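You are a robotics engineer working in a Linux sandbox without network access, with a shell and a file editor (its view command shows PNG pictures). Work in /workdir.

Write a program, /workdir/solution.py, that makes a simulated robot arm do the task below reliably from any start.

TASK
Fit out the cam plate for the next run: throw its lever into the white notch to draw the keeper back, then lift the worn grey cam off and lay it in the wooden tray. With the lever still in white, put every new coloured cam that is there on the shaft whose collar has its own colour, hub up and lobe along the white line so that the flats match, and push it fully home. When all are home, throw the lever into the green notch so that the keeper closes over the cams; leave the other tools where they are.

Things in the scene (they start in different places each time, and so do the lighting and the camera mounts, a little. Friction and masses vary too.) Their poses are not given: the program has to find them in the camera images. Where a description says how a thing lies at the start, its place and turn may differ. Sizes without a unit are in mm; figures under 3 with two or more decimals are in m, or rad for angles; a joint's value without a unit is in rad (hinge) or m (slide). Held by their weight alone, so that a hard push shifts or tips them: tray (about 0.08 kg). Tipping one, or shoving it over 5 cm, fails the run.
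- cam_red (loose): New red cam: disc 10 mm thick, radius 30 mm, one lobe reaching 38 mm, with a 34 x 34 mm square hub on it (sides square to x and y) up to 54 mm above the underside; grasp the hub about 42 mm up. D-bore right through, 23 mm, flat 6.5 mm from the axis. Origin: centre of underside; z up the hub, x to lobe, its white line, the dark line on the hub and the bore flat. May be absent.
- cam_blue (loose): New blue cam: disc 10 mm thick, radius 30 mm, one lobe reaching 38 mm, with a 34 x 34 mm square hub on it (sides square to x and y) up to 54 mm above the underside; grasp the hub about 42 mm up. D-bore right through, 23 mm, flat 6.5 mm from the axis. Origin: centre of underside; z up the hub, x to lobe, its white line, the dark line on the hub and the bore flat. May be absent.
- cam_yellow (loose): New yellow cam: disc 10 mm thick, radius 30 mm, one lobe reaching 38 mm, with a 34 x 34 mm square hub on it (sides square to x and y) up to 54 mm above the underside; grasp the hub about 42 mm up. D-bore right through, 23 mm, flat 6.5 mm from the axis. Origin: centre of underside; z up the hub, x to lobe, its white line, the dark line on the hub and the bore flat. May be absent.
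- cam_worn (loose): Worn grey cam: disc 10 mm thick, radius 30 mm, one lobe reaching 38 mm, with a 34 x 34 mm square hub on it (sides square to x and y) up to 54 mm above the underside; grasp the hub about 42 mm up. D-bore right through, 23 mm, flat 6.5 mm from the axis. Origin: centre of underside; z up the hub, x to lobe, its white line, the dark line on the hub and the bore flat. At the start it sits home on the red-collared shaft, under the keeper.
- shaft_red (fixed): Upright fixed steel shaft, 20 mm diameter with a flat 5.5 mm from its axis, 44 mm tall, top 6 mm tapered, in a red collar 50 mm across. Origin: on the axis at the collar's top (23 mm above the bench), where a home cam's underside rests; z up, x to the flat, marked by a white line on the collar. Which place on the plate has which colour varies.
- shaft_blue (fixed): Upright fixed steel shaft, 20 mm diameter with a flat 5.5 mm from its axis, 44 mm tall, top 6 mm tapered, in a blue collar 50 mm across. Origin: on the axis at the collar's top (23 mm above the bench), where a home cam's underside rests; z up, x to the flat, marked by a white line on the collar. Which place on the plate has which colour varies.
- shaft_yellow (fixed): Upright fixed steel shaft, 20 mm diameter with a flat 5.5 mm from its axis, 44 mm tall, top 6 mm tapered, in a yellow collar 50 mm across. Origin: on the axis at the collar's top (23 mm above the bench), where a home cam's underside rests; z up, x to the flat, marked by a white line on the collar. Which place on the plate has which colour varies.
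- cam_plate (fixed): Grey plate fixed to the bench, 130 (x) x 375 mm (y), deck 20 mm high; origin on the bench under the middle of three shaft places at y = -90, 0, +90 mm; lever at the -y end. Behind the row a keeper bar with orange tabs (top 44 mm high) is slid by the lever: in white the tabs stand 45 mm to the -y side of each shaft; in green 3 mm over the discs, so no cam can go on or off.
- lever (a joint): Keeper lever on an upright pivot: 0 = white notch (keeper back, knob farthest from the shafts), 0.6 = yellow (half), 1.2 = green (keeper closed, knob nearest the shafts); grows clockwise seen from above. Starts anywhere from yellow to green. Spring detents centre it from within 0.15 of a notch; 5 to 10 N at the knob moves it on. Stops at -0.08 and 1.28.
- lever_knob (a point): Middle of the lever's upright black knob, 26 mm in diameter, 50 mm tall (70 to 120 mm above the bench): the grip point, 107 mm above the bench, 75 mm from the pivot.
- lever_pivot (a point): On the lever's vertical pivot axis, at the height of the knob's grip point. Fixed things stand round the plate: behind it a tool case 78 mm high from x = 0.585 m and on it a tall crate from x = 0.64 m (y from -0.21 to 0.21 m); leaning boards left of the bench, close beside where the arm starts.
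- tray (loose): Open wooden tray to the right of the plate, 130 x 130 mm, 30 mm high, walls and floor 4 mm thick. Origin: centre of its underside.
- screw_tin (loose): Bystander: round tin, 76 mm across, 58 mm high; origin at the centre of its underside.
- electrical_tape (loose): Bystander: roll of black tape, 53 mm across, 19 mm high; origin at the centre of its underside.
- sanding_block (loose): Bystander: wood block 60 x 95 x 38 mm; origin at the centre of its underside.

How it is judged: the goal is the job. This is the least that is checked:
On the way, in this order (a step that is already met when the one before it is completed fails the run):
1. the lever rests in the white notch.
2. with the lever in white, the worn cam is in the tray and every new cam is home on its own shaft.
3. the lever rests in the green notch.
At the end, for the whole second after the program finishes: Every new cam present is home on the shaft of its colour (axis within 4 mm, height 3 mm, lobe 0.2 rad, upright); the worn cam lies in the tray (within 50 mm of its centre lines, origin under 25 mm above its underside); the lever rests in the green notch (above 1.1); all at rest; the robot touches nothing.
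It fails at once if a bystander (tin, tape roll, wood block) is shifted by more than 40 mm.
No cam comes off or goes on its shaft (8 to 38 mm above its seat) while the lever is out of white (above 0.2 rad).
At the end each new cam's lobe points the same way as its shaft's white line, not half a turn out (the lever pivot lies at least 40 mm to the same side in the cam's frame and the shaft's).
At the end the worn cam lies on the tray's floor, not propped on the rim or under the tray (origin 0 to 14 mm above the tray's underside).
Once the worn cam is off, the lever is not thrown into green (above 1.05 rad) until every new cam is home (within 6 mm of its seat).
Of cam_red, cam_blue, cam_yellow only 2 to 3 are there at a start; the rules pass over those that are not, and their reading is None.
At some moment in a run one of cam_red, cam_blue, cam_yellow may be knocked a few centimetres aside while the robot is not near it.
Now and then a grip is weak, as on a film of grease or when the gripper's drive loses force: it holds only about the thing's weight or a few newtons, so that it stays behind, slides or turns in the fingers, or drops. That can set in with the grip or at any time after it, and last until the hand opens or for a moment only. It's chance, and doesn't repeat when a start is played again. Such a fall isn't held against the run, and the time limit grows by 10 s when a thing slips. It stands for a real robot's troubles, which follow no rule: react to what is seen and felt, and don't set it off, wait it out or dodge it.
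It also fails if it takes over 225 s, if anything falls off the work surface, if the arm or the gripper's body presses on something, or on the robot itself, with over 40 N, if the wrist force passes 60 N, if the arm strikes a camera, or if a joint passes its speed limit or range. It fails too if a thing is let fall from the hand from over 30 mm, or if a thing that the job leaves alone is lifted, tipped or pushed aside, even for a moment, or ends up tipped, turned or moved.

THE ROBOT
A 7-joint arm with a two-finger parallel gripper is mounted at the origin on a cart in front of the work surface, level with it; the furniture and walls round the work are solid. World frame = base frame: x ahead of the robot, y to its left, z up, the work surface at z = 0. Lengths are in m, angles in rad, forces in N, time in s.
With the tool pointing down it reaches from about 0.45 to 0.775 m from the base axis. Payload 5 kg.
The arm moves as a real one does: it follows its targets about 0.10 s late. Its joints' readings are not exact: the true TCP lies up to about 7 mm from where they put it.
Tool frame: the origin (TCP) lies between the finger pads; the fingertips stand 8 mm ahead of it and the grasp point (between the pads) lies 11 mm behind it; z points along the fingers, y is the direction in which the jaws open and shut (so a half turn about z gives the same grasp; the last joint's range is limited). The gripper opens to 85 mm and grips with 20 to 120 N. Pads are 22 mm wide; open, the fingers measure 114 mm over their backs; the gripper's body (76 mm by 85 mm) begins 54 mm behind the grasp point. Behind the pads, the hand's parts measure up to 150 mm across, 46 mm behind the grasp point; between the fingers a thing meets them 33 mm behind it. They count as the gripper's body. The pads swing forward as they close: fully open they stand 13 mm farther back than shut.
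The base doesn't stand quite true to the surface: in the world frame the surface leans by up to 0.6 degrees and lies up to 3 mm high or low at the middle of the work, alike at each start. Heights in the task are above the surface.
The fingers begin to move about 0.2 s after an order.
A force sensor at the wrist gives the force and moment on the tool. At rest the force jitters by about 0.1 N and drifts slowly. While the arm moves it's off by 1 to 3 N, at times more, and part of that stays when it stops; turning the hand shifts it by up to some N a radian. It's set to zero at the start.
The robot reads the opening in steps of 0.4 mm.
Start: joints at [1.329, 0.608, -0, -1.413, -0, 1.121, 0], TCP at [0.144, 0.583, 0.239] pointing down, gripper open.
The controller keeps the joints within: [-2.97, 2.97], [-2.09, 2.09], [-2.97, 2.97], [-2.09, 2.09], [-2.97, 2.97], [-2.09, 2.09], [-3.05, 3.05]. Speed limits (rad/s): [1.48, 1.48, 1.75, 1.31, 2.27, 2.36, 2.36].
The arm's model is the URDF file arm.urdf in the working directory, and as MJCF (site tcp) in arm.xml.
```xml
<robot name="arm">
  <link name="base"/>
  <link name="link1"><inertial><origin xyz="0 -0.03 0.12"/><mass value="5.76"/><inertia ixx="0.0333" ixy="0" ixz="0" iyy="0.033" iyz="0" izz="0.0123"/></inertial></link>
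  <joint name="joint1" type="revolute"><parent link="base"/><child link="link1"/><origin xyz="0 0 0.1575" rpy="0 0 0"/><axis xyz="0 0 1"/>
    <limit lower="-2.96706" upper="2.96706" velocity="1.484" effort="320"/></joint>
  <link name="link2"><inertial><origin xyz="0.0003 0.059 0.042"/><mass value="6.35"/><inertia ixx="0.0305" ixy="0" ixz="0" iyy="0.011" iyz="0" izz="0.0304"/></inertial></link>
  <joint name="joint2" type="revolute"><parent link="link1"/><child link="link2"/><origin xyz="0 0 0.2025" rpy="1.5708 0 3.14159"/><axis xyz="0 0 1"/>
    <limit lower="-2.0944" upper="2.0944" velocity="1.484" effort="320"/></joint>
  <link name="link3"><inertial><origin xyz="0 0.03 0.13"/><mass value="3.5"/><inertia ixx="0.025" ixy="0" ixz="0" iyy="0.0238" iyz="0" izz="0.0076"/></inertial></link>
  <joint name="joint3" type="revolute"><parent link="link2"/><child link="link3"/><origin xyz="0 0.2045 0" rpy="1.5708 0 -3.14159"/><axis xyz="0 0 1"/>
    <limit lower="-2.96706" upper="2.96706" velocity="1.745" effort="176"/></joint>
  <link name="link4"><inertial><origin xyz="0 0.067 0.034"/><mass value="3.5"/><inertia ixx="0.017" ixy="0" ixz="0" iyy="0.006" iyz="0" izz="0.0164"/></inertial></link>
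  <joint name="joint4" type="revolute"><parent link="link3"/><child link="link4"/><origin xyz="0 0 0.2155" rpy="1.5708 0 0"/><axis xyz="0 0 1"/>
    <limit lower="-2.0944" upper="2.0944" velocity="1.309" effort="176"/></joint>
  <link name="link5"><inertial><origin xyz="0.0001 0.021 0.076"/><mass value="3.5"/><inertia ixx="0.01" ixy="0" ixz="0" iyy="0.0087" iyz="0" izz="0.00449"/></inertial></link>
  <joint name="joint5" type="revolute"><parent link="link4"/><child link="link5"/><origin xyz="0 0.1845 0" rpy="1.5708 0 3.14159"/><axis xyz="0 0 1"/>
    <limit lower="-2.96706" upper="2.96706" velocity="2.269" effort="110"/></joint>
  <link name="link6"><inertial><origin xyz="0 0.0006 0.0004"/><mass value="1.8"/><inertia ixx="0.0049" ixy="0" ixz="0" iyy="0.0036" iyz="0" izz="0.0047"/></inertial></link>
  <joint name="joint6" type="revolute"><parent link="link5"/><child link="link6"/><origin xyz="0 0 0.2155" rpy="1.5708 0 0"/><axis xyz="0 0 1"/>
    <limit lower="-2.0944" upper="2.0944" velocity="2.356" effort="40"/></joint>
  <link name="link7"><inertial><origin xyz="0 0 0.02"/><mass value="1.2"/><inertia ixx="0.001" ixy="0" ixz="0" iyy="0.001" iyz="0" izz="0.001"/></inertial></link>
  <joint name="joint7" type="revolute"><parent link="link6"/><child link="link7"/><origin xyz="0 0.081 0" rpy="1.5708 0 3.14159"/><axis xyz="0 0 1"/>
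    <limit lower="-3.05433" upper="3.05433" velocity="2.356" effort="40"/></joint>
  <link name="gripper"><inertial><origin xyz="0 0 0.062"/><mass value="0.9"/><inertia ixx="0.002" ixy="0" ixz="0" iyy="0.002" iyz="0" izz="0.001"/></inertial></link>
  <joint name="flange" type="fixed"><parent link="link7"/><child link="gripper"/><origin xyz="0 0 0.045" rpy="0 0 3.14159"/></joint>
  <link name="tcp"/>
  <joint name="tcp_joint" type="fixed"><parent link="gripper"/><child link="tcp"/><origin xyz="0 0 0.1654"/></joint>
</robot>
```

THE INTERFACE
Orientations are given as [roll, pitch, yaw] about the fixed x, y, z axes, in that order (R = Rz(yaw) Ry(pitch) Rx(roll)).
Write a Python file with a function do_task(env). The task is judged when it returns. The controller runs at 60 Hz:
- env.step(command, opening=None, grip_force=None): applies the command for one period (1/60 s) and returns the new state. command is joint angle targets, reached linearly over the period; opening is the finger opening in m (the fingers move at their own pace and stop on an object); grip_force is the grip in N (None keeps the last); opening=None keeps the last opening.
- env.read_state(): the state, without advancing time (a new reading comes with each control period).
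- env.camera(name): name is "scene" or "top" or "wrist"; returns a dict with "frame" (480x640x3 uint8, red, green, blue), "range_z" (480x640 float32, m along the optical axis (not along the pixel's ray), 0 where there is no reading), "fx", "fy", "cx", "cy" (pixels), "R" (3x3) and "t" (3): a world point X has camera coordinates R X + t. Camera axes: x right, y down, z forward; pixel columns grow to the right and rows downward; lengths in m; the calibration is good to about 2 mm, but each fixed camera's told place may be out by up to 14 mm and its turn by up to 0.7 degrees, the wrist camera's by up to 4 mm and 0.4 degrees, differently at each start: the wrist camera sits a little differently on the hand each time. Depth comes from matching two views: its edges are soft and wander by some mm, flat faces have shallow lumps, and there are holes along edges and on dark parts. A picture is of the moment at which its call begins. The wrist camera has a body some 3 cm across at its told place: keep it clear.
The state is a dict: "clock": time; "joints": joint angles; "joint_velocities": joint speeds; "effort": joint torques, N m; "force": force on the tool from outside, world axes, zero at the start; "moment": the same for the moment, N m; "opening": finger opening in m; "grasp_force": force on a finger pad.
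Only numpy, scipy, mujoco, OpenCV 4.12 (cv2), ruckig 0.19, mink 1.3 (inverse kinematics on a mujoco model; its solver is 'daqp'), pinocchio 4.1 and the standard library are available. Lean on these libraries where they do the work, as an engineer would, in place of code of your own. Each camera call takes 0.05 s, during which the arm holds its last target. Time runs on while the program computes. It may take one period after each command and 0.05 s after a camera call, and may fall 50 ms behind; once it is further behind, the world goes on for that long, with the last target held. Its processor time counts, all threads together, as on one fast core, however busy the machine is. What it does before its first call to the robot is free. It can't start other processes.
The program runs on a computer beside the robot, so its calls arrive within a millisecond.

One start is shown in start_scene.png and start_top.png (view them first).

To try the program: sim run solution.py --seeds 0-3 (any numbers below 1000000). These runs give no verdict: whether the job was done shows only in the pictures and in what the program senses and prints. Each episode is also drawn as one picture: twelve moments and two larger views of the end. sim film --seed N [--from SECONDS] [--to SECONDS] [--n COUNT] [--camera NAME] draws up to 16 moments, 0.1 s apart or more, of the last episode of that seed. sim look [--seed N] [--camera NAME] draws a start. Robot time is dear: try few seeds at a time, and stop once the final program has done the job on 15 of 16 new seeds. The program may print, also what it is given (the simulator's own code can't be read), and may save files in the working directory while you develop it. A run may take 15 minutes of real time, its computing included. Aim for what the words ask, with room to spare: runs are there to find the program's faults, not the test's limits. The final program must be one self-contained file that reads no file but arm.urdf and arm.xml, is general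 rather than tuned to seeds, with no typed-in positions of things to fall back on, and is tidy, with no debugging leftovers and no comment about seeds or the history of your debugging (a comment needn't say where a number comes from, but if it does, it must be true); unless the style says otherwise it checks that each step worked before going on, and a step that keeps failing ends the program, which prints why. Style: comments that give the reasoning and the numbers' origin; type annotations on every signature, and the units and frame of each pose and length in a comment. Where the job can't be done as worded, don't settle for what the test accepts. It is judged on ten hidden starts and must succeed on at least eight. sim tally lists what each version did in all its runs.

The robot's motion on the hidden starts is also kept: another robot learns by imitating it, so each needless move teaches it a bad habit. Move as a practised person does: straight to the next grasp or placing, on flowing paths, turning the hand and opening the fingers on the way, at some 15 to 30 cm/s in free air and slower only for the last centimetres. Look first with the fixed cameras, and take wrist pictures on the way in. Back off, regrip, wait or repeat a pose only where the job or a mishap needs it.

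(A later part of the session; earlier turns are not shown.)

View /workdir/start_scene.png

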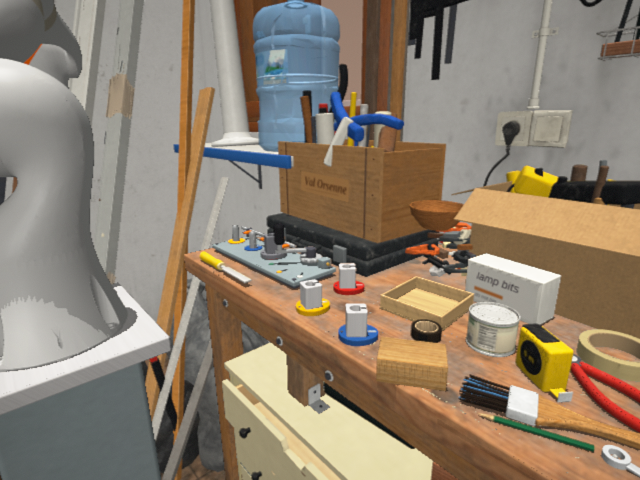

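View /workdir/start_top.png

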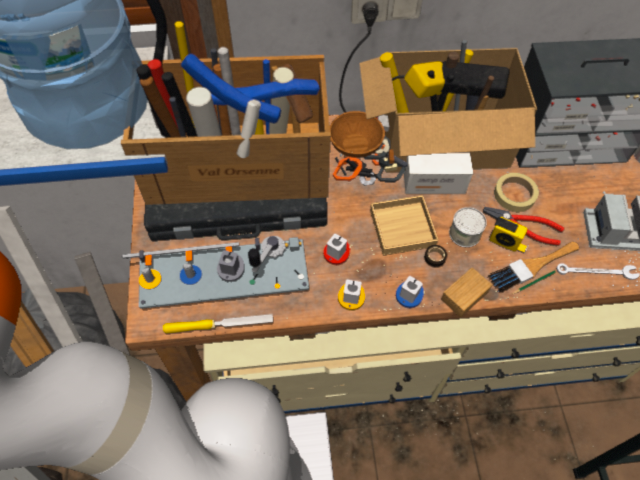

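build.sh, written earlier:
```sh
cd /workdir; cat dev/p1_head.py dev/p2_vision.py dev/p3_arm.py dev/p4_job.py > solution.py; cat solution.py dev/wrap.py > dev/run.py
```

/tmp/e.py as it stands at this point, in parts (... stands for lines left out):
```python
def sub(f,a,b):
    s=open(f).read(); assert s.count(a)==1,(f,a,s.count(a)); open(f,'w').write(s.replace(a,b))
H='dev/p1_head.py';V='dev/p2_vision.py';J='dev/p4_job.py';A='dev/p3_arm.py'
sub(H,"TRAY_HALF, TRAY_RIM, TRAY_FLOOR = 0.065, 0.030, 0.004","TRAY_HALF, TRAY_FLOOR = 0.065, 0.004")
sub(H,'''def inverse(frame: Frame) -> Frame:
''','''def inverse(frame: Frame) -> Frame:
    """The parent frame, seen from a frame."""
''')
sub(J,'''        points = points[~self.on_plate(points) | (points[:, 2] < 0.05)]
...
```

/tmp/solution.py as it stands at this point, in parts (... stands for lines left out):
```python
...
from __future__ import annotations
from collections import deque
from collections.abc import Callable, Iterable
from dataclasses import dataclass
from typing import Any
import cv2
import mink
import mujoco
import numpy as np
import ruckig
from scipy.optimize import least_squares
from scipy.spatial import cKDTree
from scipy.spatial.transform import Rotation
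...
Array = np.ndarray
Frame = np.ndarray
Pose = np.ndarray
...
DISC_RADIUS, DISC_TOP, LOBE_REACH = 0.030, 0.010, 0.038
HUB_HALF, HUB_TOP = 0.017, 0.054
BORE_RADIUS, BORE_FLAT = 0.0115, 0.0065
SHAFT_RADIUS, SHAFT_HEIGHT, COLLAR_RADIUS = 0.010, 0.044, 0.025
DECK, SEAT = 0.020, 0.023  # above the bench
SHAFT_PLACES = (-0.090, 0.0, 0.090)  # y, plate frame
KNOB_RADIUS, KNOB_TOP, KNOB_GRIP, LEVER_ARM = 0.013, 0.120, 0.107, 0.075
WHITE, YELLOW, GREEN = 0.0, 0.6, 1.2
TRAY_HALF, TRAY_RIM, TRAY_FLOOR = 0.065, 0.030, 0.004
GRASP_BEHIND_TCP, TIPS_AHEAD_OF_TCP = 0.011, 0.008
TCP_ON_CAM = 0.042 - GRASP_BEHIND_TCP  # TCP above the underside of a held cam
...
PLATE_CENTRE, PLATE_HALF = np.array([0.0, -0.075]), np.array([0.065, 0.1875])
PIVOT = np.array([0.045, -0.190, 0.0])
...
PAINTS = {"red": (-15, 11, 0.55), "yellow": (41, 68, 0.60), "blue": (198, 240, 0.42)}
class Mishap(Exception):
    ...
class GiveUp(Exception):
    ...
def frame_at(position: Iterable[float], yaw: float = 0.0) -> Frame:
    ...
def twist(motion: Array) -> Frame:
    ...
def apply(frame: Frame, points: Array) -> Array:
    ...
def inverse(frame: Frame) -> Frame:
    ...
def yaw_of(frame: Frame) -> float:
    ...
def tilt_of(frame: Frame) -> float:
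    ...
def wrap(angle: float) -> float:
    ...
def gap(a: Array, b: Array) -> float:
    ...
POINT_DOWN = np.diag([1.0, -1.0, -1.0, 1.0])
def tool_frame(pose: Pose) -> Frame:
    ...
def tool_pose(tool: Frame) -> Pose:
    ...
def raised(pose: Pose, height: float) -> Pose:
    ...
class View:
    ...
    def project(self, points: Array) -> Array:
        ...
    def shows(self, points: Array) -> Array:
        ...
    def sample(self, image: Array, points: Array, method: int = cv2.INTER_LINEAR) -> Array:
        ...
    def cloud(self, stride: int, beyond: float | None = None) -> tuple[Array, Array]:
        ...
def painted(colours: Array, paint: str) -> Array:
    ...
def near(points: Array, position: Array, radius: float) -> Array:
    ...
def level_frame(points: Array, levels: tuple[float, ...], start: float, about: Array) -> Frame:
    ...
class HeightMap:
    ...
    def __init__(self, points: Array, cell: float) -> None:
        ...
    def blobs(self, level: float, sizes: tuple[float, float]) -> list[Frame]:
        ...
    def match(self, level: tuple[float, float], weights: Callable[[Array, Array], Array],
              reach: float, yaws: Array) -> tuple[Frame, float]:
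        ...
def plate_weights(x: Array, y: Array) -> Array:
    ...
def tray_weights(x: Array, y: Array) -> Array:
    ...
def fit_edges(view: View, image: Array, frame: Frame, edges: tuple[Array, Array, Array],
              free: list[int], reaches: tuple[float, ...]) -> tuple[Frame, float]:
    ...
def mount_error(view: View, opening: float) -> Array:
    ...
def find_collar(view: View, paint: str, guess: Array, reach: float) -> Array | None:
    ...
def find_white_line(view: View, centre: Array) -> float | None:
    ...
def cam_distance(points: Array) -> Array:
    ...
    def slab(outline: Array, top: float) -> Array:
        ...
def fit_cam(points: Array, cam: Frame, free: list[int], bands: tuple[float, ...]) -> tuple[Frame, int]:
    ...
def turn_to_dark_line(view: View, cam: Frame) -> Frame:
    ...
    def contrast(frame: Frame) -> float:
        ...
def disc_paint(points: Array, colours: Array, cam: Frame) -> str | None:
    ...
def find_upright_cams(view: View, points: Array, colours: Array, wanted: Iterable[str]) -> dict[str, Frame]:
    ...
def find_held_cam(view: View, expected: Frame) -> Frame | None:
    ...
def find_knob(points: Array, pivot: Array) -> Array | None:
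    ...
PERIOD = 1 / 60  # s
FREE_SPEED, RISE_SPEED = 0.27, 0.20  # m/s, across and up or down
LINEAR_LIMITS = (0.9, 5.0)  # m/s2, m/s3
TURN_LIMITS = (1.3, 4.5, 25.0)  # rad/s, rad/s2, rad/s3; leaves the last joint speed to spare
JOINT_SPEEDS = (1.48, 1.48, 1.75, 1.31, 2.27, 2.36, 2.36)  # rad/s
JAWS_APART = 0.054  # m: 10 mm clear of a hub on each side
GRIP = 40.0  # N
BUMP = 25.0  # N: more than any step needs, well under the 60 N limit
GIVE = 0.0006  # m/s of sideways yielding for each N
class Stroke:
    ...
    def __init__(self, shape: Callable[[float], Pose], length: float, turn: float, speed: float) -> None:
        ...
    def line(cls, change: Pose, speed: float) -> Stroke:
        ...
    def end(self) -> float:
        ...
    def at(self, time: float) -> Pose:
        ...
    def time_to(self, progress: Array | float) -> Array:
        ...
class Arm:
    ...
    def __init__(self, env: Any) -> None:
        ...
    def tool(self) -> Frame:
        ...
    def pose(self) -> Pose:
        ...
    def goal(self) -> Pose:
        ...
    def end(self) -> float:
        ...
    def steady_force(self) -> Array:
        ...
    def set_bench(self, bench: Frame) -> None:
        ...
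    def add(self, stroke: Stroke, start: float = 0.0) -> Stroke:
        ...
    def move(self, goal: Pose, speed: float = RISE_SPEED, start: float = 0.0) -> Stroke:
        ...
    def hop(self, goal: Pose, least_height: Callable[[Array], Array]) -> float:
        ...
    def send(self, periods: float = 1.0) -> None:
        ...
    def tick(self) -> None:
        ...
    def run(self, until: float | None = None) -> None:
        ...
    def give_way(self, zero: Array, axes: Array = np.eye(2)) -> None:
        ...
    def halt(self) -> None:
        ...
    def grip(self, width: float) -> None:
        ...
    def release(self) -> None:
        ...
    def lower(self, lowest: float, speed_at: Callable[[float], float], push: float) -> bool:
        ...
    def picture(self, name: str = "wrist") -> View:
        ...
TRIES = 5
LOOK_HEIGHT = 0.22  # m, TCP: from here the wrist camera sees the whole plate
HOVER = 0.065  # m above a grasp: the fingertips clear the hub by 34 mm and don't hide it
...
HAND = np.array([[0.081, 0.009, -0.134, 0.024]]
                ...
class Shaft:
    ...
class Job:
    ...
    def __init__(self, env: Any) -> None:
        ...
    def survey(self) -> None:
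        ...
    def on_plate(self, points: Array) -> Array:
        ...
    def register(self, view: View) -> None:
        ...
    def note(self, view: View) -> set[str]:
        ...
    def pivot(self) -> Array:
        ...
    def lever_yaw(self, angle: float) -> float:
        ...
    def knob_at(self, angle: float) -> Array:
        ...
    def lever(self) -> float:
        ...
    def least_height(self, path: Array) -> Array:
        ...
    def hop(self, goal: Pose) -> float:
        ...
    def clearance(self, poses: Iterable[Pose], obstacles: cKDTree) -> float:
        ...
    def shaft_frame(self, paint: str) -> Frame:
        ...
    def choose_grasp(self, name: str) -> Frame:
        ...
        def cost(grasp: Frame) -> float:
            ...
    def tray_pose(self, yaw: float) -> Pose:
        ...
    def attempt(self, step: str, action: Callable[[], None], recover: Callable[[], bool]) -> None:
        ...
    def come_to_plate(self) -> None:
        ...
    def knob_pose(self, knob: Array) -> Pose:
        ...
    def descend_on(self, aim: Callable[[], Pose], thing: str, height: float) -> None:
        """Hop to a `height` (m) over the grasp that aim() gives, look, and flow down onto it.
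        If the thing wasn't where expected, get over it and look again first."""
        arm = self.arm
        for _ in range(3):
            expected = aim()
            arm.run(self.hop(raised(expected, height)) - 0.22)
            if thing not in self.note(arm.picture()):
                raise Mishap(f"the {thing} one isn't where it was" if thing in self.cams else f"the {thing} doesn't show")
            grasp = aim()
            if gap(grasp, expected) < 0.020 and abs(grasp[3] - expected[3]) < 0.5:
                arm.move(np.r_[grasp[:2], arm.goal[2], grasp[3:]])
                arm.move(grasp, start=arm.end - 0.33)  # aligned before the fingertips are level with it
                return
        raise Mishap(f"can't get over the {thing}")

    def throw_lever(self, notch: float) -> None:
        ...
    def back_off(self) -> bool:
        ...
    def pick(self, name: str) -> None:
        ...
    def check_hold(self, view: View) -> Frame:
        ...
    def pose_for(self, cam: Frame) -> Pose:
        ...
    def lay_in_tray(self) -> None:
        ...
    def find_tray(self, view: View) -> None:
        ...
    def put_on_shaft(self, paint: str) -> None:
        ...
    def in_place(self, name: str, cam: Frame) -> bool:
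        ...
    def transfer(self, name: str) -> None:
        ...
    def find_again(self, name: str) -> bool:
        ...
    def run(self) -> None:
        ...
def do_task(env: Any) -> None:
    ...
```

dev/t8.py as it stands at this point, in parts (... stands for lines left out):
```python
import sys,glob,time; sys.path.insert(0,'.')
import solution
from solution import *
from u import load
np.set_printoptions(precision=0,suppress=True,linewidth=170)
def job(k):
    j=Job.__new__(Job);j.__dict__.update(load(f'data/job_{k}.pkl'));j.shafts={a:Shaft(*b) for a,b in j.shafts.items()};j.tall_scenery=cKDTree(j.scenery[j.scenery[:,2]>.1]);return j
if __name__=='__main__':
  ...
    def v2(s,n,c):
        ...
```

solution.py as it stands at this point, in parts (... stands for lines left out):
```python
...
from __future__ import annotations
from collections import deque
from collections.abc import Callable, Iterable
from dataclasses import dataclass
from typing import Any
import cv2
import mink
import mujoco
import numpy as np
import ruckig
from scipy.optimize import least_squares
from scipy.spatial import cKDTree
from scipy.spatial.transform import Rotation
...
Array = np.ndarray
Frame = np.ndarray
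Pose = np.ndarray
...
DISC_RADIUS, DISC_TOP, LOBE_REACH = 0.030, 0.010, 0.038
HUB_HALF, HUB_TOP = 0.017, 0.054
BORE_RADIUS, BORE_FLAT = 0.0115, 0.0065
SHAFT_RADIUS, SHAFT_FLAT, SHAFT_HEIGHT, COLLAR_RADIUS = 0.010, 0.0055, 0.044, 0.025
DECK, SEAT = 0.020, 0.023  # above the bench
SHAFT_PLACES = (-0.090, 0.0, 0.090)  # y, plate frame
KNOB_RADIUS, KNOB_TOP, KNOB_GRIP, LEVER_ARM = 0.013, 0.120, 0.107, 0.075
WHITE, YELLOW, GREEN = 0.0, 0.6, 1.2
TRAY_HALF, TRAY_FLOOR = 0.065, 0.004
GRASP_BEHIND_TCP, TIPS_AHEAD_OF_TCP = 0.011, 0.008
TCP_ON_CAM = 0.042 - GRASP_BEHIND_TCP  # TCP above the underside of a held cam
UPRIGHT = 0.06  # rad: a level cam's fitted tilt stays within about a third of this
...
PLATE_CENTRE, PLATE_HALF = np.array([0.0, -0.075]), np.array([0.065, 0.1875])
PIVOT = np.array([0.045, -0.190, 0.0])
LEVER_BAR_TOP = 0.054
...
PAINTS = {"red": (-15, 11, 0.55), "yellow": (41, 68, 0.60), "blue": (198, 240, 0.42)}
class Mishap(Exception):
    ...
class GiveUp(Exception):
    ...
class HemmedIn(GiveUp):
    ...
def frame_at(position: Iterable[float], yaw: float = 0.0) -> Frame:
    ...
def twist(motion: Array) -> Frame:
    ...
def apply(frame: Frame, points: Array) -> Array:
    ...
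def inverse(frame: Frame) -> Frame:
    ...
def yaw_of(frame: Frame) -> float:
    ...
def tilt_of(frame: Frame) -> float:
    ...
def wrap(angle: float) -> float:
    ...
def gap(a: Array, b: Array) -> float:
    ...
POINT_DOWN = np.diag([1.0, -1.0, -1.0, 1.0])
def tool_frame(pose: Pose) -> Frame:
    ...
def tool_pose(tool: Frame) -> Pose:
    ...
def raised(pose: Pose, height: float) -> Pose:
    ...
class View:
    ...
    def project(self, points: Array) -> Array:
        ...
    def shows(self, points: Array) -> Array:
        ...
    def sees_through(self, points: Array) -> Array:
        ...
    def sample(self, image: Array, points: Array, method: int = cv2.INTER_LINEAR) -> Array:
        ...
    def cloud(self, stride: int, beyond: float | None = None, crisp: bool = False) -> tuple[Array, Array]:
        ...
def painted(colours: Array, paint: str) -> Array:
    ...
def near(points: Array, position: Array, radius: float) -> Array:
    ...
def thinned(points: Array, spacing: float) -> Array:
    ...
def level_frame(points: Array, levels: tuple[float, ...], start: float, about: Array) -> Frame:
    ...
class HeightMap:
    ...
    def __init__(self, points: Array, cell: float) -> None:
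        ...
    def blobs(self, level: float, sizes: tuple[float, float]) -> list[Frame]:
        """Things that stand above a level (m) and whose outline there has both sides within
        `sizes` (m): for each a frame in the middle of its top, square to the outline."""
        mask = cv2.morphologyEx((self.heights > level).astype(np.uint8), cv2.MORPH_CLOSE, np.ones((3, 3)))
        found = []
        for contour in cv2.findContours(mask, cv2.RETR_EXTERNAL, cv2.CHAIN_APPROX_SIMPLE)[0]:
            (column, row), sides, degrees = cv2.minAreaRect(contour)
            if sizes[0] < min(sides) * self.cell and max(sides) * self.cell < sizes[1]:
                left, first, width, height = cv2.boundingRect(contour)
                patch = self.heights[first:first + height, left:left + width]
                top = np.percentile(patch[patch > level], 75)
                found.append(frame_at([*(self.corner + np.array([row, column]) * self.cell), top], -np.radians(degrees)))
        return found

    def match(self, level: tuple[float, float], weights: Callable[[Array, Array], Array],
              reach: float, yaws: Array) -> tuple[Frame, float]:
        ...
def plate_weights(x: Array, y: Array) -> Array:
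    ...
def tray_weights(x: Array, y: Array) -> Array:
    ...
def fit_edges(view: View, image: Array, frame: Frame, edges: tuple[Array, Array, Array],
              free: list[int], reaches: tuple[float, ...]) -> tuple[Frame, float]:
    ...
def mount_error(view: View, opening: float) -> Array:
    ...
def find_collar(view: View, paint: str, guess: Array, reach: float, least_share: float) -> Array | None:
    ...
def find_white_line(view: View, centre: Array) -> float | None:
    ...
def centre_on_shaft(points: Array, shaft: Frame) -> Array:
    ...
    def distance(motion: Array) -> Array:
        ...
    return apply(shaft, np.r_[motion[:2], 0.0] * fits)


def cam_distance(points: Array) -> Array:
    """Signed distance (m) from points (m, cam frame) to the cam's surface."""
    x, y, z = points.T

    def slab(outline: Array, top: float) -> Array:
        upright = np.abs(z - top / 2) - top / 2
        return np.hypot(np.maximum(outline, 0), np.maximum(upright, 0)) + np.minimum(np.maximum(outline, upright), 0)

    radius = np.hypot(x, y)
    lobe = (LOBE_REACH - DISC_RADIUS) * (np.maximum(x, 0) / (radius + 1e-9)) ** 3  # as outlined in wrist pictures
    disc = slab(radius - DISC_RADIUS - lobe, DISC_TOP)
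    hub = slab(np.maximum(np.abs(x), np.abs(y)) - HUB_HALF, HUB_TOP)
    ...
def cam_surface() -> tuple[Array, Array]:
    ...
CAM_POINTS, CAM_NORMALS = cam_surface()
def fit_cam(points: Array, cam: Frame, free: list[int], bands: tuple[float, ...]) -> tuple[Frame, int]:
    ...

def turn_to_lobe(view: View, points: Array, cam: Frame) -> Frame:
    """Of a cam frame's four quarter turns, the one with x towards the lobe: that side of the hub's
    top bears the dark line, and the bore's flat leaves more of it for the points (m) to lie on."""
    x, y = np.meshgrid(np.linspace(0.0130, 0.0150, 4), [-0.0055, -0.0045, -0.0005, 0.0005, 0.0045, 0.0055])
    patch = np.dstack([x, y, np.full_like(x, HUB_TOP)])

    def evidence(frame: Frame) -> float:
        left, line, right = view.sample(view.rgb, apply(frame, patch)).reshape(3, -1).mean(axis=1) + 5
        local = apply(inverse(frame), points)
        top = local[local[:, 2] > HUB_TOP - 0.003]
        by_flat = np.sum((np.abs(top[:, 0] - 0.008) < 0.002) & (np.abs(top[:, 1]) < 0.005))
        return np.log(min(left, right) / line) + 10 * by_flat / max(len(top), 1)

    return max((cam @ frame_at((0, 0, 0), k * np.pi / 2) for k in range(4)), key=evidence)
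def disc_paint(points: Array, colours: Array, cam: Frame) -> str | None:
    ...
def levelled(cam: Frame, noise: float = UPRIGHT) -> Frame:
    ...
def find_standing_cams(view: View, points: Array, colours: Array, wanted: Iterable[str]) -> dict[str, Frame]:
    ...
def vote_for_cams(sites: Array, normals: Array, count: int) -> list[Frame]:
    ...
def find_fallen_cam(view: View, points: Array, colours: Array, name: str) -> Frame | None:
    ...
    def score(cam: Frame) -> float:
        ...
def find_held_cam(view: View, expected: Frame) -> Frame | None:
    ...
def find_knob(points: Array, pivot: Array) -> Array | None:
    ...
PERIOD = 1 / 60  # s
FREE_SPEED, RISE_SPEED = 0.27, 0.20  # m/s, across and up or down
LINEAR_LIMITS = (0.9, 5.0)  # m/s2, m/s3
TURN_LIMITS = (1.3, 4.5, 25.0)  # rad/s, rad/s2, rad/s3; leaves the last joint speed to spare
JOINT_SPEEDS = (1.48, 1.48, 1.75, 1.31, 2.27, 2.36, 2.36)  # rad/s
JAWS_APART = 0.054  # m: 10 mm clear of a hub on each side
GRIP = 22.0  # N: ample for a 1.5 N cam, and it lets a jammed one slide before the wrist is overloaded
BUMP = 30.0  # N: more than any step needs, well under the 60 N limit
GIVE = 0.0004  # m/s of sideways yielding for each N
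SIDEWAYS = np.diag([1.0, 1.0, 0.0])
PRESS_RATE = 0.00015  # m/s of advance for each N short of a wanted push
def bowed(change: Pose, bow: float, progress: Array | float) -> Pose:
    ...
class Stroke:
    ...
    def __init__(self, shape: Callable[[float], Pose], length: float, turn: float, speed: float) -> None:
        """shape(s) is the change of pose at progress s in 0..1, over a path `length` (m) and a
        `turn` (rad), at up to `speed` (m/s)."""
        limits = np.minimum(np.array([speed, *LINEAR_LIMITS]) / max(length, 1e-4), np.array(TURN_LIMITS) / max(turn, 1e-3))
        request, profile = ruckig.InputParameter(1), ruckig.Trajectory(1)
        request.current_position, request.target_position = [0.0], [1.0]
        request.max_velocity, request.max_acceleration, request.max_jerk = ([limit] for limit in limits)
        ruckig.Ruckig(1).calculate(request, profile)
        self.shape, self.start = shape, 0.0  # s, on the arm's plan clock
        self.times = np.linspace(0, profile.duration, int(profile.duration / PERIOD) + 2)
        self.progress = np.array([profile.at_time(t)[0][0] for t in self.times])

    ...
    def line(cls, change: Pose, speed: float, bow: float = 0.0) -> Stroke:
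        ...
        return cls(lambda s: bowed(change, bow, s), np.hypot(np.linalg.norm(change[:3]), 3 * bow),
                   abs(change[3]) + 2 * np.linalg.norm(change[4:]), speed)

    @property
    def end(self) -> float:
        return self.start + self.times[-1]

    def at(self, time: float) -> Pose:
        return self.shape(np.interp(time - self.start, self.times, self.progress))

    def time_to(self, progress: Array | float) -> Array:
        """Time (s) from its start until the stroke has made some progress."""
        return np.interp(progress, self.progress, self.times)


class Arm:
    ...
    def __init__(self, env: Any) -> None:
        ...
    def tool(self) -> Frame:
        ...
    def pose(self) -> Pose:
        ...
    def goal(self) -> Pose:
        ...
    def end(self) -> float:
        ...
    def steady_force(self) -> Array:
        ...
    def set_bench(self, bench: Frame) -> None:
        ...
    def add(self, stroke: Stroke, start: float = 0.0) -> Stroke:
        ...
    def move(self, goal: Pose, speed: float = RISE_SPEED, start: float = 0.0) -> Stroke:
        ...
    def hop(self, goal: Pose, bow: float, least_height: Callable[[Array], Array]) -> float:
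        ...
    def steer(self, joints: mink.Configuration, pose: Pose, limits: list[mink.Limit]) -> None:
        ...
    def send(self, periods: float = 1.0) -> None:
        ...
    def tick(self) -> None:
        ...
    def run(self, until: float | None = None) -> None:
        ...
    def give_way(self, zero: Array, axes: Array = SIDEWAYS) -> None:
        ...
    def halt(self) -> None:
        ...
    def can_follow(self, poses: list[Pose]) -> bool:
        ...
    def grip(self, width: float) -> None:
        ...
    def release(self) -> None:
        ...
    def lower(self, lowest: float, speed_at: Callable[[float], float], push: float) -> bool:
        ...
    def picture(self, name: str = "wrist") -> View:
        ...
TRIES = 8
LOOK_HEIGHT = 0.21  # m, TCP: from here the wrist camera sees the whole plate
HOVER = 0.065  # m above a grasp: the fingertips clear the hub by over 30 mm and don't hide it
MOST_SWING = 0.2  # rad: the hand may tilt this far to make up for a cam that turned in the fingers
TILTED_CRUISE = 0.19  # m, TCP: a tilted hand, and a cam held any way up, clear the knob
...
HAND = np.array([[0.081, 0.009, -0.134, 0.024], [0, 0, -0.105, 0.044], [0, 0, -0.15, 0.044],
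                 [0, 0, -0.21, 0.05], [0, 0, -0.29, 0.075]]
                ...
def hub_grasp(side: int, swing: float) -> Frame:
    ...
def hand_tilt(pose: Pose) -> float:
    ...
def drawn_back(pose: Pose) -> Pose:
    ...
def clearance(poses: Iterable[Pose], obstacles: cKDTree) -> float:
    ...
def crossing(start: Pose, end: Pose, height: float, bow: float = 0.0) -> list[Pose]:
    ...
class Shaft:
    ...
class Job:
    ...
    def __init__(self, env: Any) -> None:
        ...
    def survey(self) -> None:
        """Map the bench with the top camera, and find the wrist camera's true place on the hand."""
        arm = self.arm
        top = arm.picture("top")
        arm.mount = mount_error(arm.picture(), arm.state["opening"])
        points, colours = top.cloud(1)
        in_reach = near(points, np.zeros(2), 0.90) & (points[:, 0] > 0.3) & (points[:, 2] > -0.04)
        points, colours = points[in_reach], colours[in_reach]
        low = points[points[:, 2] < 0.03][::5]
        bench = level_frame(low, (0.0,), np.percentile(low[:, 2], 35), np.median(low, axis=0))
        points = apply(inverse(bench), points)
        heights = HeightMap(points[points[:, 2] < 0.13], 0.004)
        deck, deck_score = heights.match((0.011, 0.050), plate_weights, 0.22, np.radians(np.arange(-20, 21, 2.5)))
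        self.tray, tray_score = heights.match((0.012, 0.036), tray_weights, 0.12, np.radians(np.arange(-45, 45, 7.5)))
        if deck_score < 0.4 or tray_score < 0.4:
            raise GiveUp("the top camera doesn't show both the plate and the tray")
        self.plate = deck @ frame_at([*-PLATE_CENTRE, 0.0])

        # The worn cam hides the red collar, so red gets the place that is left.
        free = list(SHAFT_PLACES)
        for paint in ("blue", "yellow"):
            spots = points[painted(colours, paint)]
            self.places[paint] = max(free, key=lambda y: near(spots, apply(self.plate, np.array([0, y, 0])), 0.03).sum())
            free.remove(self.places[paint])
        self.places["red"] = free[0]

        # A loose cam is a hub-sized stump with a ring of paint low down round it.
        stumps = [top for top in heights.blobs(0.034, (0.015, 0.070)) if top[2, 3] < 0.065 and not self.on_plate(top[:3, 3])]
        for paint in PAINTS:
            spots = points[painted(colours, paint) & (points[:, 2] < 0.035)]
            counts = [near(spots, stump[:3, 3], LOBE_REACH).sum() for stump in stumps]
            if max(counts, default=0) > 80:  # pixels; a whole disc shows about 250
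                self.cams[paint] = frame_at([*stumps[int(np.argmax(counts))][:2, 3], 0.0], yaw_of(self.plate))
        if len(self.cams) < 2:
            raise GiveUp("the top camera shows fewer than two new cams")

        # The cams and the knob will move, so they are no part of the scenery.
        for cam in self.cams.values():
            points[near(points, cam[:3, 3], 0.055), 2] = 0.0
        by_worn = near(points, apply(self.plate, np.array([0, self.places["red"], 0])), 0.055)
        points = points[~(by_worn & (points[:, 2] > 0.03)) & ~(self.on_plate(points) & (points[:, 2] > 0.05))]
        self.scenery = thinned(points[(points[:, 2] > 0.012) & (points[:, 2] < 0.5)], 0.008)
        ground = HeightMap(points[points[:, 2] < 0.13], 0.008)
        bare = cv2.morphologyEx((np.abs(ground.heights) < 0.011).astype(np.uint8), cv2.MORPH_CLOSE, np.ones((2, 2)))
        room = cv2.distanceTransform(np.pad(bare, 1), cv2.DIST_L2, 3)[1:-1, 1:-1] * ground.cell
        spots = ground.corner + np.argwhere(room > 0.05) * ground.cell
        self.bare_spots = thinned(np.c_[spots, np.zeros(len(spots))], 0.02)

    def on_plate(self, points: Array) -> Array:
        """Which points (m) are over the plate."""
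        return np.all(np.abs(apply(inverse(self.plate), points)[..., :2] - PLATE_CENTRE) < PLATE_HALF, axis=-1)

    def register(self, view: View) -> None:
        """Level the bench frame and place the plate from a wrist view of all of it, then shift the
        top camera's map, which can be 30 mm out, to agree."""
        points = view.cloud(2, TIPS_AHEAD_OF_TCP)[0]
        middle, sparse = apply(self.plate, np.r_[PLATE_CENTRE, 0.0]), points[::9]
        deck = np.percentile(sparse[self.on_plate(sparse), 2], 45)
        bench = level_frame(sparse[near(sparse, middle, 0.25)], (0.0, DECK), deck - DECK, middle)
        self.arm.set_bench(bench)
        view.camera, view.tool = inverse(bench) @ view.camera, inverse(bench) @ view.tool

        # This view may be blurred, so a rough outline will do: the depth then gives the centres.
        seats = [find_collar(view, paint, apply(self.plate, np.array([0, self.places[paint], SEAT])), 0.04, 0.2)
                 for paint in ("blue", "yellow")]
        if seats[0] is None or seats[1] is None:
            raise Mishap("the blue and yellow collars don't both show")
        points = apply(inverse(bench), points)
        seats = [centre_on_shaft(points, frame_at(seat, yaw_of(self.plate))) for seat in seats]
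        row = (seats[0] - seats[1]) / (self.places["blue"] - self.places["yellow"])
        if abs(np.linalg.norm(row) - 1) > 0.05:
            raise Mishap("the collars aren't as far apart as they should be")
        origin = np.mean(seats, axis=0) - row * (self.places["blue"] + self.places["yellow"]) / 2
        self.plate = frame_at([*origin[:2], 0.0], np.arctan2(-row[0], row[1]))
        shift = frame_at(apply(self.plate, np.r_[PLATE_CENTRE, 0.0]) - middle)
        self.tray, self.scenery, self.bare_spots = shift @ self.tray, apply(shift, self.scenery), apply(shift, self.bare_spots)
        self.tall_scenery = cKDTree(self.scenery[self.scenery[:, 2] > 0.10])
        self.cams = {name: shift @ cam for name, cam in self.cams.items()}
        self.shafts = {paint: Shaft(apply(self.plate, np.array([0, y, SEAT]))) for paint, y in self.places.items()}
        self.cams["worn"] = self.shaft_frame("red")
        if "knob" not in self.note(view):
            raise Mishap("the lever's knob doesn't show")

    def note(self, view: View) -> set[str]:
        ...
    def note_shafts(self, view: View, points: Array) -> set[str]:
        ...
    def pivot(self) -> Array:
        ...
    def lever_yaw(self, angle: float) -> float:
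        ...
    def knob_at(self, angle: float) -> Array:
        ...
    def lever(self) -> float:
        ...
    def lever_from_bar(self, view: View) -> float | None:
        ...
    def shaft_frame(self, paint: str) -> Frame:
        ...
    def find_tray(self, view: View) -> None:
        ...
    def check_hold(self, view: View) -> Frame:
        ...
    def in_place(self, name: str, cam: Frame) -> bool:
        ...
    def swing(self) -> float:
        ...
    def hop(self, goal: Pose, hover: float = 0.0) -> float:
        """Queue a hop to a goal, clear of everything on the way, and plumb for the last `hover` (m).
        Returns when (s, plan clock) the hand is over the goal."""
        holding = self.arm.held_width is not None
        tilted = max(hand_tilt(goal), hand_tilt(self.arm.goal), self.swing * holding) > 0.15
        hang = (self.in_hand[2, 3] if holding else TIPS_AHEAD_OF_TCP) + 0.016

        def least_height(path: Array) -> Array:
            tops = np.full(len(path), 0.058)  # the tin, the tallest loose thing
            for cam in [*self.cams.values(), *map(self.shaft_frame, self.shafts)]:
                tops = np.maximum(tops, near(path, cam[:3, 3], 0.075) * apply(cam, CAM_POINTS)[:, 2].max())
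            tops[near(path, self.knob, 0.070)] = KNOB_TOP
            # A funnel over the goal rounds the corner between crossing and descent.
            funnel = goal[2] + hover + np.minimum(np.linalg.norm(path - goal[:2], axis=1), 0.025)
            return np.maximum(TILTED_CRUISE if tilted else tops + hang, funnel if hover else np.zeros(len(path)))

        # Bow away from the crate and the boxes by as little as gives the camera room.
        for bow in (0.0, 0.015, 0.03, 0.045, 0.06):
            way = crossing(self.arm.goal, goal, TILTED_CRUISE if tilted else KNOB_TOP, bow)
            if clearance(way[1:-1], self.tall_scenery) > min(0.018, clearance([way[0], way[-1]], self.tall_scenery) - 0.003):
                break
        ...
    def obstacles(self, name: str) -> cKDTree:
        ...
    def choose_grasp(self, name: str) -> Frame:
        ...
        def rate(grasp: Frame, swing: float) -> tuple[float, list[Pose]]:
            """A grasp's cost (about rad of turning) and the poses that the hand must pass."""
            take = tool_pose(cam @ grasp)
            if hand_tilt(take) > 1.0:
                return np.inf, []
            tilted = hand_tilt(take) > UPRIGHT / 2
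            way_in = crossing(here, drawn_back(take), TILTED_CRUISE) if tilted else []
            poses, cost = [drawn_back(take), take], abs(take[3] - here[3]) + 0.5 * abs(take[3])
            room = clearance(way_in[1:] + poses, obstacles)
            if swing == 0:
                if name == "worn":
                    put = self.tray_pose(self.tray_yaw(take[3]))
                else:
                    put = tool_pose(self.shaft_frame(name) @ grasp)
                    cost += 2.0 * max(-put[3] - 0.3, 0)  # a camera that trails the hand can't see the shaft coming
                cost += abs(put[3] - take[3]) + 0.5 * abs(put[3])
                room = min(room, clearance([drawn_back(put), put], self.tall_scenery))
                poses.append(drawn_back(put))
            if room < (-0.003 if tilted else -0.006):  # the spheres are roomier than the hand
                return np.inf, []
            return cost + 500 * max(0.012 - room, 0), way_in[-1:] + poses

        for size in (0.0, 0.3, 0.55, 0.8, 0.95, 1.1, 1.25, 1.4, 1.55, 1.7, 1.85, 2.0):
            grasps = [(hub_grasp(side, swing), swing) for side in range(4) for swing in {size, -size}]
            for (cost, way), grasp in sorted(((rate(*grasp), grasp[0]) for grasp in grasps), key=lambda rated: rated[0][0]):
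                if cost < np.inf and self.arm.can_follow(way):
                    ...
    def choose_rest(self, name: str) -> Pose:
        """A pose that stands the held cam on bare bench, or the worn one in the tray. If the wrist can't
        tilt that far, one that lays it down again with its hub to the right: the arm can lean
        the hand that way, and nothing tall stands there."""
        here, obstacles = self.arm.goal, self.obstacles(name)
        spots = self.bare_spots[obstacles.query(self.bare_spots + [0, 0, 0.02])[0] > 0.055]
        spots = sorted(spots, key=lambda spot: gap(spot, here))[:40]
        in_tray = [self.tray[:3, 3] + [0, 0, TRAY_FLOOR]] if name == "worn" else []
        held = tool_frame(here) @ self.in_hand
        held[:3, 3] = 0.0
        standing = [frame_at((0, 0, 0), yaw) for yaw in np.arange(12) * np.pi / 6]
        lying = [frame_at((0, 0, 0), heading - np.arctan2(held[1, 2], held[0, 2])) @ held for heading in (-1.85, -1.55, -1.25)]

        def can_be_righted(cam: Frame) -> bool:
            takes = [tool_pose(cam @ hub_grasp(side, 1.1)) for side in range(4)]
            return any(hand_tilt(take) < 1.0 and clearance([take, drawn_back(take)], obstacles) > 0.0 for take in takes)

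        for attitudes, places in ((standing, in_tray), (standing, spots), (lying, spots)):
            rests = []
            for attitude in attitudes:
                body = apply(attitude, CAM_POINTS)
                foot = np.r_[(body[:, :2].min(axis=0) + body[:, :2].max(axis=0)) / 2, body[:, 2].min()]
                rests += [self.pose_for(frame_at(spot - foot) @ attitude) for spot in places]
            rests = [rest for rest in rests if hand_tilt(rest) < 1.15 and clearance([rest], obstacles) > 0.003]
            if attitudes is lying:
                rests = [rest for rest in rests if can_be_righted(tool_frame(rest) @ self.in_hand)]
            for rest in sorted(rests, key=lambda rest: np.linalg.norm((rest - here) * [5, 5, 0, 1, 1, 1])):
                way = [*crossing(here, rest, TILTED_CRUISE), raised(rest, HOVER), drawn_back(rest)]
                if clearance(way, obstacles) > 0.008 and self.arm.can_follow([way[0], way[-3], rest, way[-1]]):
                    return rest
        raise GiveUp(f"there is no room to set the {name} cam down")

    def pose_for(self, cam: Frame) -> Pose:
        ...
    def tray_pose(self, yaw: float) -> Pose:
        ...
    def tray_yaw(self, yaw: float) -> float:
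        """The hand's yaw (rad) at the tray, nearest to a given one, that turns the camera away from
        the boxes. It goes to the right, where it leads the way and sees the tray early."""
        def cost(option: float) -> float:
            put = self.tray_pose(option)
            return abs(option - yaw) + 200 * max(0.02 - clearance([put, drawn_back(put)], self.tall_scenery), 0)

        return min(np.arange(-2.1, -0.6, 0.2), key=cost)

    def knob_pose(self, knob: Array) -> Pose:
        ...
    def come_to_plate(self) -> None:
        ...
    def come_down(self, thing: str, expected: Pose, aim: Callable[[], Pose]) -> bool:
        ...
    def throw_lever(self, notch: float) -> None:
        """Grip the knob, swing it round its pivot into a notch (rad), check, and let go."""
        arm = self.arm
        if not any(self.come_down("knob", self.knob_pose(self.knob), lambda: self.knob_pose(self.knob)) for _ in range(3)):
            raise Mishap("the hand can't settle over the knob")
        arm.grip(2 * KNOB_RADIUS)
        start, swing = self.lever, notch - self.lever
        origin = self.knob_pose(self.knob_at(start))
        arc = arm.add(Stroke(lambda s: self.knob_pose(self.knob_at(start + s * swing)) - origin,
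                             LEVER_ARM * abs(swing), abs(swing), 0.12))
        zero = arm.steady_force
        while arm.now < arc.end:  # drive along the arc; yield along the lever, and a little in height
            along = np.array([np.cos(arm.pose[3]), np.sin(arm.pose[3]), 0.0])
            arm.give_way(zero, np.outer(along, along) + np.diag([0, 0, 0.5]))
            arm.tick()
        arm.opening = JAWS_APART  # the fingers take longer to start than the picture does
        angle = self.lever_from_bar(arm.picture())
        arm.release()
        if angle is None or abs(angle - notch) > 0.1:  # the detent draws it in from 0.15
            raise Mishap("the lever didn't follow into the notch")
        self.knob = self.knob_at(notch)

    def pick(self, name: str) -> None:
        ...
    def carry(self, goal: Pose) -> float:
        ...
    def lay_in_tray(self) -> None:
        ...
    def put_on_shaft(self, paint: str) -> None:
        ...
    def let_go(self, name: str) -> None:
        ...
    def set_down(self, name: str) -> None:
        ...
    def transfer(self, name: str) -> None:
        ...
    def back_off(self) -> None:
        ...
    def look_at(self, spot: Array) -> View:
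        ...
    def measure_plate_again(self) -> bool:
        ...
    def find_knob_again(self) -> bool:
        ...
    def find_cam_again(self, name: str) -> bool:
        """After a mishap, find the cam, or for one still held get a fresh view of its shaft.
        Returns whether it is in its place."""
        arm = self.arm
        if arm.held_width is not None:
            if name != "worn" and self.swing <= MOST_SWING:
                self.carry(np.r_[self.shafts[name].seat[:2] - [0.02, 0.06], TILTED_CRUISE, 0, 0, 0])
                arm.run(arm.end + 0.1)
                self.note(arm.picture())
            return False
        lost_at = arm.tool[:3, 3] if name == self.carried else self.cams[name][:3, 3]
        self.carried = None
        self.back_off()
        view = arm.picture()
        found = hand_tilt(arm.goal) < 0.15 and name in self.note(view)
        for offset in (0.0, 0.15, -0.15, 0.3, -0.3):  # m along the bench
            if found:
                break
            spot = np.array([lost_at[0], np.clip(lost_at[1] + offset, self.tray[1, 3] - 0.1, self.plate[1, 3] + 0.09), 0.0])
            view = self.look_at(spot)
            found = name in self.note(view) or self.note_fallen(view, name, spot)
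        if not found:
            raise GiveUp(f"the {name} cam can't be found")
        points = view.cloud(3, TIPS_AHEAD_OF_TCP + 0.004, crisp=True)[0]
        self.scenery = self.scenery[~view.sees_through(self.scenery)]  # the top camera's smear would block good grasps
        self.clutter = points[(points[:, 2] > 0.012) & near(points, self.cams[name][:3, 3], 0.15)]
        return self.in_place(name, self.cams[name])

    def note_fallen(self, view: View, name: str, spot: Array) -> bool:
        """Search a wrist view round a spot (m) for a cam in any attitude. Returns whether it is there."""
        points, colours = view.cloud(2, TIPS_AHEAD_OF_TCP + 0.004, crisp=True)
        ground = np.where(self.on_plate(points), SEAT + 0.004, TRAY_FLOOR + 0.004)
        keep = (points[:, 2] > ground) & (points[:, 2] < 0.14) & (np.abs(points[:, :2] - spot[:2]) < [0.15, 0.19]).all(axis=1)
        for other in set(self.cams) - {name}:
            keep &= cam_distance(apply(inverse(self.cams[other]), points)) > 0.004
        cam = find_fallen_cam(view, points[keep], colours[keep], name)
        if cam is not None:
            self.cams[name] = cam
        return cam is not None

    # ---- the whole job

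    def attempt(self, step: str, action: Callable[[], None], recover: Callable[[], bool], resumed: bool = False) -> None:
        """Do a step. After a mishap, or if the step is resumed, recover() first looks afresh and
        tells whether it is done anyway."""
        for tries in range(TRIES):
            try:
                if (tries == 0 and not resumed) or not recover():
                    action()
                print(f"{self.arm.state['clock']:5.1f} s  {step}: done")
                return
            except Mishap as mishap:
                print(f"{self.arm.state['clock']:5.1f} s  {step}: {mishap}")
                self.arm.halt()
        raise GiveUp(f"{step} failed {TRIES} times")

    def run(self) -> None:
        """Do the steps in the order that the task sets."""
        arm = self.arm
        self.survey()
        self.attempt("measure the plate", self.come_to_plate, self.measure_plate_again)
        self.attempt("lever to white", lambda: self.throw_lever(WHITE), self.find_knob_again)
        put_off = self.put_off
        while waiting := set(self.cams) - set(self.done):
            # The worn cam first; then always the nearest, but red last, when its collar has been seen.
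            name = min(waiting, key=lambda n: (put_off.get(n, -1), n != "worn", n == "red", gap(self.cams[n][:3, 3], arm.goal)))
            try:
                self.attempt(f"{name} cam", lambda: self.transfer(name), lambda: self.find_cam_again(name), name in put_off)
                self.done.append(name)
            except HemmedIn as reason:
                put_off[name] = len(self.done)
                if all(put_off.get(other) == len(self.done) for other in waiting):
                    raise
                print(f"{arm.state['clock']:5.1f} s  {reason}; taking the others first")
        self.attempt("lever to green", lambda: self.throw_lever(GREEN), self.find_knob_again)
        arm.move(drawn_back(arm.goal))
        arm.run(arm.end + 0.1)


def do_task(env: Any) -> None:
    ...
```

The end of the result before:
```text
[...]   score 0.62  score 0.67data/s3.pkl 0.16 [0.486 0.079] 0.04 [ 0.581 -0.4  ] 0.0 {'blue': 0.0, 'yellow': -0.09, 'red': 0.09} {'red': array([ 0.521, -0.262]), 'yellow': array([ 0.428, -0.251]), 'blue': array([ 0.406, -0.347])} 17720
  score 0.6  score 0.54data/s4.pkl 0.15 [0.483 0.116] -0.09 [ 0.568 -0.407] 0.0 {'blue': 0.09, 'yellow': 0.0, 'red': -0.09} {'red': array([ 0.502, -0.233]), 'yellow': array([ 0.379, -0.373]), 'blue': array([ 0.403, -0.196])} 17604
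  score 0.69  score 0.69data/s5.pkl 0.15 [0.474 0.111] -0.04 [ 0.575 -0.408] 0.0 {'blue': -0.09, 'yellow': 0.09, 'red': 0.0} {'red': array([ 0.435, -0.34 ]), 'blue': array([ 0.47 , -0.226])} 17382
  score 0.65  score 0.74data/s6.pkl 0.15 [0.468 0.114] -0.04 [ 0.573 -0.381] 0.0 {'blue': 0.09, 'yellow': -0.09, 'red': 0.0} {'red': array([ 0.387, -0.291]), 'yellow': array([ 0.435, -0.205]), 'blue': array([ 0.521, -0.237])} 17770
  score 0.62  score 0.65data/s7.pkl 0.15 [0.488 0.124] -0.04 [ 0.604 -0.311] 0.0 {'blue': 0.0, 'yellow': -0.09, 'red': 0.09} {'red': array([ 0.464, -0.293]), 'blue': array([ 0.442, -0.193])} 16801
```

```bash
cd /workdir && cat > /tmp/e.py <<'E'
def sub(f,a,b):
    s=open(f).read(); assert s.count(a)==1,(f,a,s.count(a)); open(f,'w').write(s.replace(a,b))
H='dev/p1_head.py';V='dev/p2_vision.py';J='dev/p4_job.py';A='dev/p3_arm.py'
sub(V,'''                found.append(frame_at([*(self.corner + np.array([row, column]) * self.cell), top], -np.radians(degrees)))
''','''                middle = self.corner + np.array([row, column]) * self.cell
                found.append(frame_at([*middle, top], -np.radians(degrees)))
''')
sub(V,'''    def slab(outline: Array, top: float) -> Array:
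''','''    def slab(outline: Array, top: float) -> Array:
        """Signed distance (m) to a prism `top` (m) high, from that to its outline."""
''')
sub(V,'''    def evidence(frame: Frame) -> float:
''','''    def evidence(frame: Frame) -> float:
        """How much a frame's +x side looks like the lobe's."""
''')
sub(A,'''        limits = np.minimum(np.array([speed, *LINEAR_LIMITS]) / max(length, 1e-4), np.array(TURN_LIMITS) / max(turn, 1e-3))
''','''        limits = np.minimum(np.array([speed, *LINEAR_LIMITS]) / max(length, 1e-4),
                            np.array(TURN_LIMITS) / max(turn, 1e-3))
''')
sub(A,'''        return self.start + self.times[-1]
''','''        """When (s, plan clock) it is over."""
        return self.start + self.times[-1]
''')
sub(A,'''    def at(self, time: float) -> Pose:
''','''    def at(self, time: float) -> Pose:
        """The change of pose made by a time (s, plan clock)."""
''')
sub(J,'''            self.places[paint] = max(free, key=lambda y: near(spots, apply(self.plate, np.array([0, y, 0])), 0.03).sum())
''','''            self.places[paint] = max(free, key=lambda y: near(spots, self.seat_at(y), 0.03).sum())
''')
sub(J,'''near(points, apply(self.plate, np.array([0, self.places["red"], 0])), 0.055)''','''near(points, self.seat_at(self.places["red"]), 0.055)''')
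sub(J,'''find_collar(view, paint, apply(self.plate, np.array([0, self.places[paint], SEAT])), 0.04, 0.2)
                 for paint in''','''find_collar(view, paint, self.seat_at(self.places[paint]), 0.04, 0.2) for paint in''')
sub(J,"Shaft(apply(self.plate, np.array([0, y, SEAT])))","Shaft(self.seat_at(y))")
sub(J,'''    def on_plate(self''','''    def seat_at(self, place: float) -> Array:
        """Centre (m) of the collar's top at a shaft place (m, y in the plate frame)."""
        return apply(self.plate, np.array([0, place, SEAT]))

    def on_plate(self''')
sub(J,'''        stumps = [top for top in heights.blobs(0.034, (0.015, 0.070)) if top[2, 3] < 0.065 and not self.on_plate(top[:3, 3])]
''','''        stumps = [stump for stump in heights.blobs(0.034, (0.015, 0.070))
                  if stump[2, 3] < 0.065 and not self.on_plate(stump[:3, 3])]
''')
sub(J,'''        self.tray, self.scenery, self.bare_spots = shift @ self.tray, apply(shift, self.scenery), apply(shift, self.bare_spots)
''','''        self.tray = shift @ self.tray
        self.scenery, self.bare_spots = apply(shift, self.scenery), apply(shift, self.bare_spots)
''')
sub(J,'''            if clearance(way[1:-1], self.tall_scenery) > min(0.018, clearance([way[0], way[-1]], self.tall_scenery) - 0.003):
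''','''            at_ends = clearance([way[0], way[-1]], self.tall_scenery)
            if clearance(way[1:-1], self.tall_scenery) > min(0.018, at_ends - 0.003):
''')
sub(J,'''        def least_height(path: Array) -> Array:
''','''        def least_height(path: Array) -> Array:
            """The lowest safe TCP height (m) for each xy (m) of a path."""
''')
sub(J,'''            for (cost, way), grasp in sorted(((rate(*grasp), grasp[0]) for grasp in grasps), key=lambda rated: rated[0][0]):
''','''            rated = [(*rate(grasp, swing), grasp) for grasp, swing in grasps]
            for cost, way, grasp in sorted(rated, key=lambda option: option[0]):
''')
sub(J,'''        lying = [frame_at((0, 0, 0), heading - np.arctan2(held[1, 2], held[0, 2])) @ held for heading in (-1.85, -1.55, -1.25)]
''','''        hub_heading = np.arctan2(held[1, 2], held[0, 2])
        lying = [frame_at((0, 0, 0), heading - hub_heading) @ held for heading in (-1.85, -1.55, -1.25)]
''')
sub(J,'''        def can_be_righted(cam: Frame) -> bool:
''','''        def can_be_righted(cam: Frame) -> bool:
            """Whether a cam lying at a frame offers a grasp from which it can be stood up."""
''')
sub(J,'''        def cost(option: float) -> float:
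''','''        def cost(option: float) -> float:
            """The turning (rad) to a yaw, plus a charge for less than 20 mm of room there."""
''')
sub(J,'''        if not any(self.come_down("knob", self.knob_pose(self.knob), lambda: self.knob_pose(self.knob)) for _ in range(3)):
            raise''','''        for _ in range(3):
            if self.come_down("knob", self.knob_pose(self.knob), lambda: self.knob_pose(self.knob)):
                break
        else:
            raise''')
sub(J,'''            spot = np.array([lost_at[0], np.clip(lost_at[1] + offset, self.tray[1, 3] - 0.1, self.plate[1, 3] + 0.09), 0.0])
''','''            y = np.clip(lost_at[1] + offset, self.tray[1, 3] - 0.1, self.plate[1, 3] + 0.09)
            spot = np.array([lost_at[0], y, 0.0])
''')
sub(J,'''        keep = (points[:, 2] > ground) & (points[:, 2] < 0.14) & (np.abs(points[:, :2] - spot[:2]) < [0.15, 0.19]).all(axis=1)
''','''        keep = (points[:, 2] > ground) & (points[:, 2] < 0.14)
        keep &= (np.abs(points[:, :2] - spot[:2]) < [0.15, 0.19]).all(axis=1)
''')
sub(J,'''recover: Callable[[], bool], resumed: bool = False) -> None:''','''recover: Callable[[], bool],
                resumed: bool = False) -> None:''')
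sub(J,'''n != "worn", n == "red", gap(self.cams''','''n != "worn", n == "red",
                                               gap(self.cams''')
sub(J,'''lambda: self.find_cam_again(name), name in put_off)''','''lambda: self.find_cam_again(name),
                             resumed=name in put_off)''')
E
python3 /tmp/e.py && sh dev/build.sh && awk 'length>120' solution.py; python3 -c "import solution"; sim run dev/run.py --seeds 16 2>&1 | grep -v '#' | cut -c1-200
```

```text
seed 16: ran (35.44 s, 0.12 s of it while the program computed)
  peaks (forces smoothed over 0.04 s; joint_speed as a share of its limit): {'wrist_N': 15.43, 'joint_speed': 0.77}
  printed:
      2.8 s  measure the plate: done
        . bar -0.004305250703191432
      5.6 s  lever to white: done
        . grasp worn [ 0.49  0.18  0.05 -0.84 -0.    0.  ] swing 0.00 13ms
        . bow 0.03
     12.8 s  worn cam: done
        . grasp blue [ 0.47 -0.25  0.03 -0.15 -0.    0.  ] swing 0.00 5ms
     19.6 s  blue cam: done
        . grasp red [ 0.39 -0.35  0.03  0.53 -0.    0.  ] swing 0.00 8ms
     28.2 s  red cam: done
        . bar 1.189880635538621
     33.3 s  lever to green: done
    log 195902 plate [497.   88.3   0. ] yaw 0.069 tilt 0.000 tray [ 580.5 -369.    -1.8] yaw 0.070 tilt 0.000 mount [1.9 0.8 2.3]
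seed 16 drawn, picture: /workdir/pics/film_32_16.png
1 run
```

```bash
cd /workdir && md5sum solution.py && sim run solution.py --seeds 100-103 2>&1 | cut -c1-200
```

```text
dbde51c216c911a572ae911f59a1f845  solution.py
seed 100: ran (35.02 s, 0.13 s of it while the program computed)
  peaks (forces smoothed over 0.04 s; joint_speed as a share of its limit): {'wrist_N': 15.6, 'joint_speed': 0.73}
  printed:
      2.8 s  measure the plate: done
      6.2 s  lever to white: done
     12.7 s  worn cam: done
     20.2 s  yellow cam: done
     28.3 s  blue cam: done
     32.9 s  lever to green: done
seed 101: ran (44.54 s, 0.12 s of it while the program computed)
  peaks (forces smoothed over 0.04 s; joint_speed as a share of its limit): {'wrist_N': 16.1, 'joint_speed': 0.75}
  printed:
      2.7 s  measure the plate: done
      5.6 s  lever to white: done
     12.9 s  worn cam: done
     20.0 s  blue cam: done
     27.3 s  yellow cam: done
     37.2 s  red cam: done
     42.4 s  lever to green: done
seed 102: ran (42.73 s, 0.14 s of it while the program computed)
  peaks (forces smoothed over 0.04 s; joint_speed as a share of its limit): {'wrist_N': 24.16, 'joint_speed': 0.67}
  printed:
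      2.8 s  measure the plate: done
      6.2 s  lever to white: done
     12.3 s  worn cam: done
     21.4 s  yellow cam: done
     29.7 s  blue cam: the hand met something hard
     35.5 s  blue cam: done
     40.6 s  lever to green: done
seed 103: ran (34.76 s, 0.16 s of it while the program computed)
  peaks (forces smoothed over 0.04 s; joint_speed as a share of its limit): {'wrist_N': 14.77, 'joint_speed': 0.67}
  printed:
      2.6 s  measure the plate: done
      6.0 s  lever to white: done
     12.0 s  worn cam: done
     19.4 s  yellow cam: done
     27.8 s  blue cam: done
     32.6 s  lever to green: done
seed 100 drawn, picture: /workdir/pics/film_36_100.png
seed 101 drawn, picture: /workdir/pics/film_36_101.png
seed 102 drawn, picture: /workdir/pics/film_36_102.png
seed 103 drawn, picture: /workdir/pics/film_36_103.png
4 run
```

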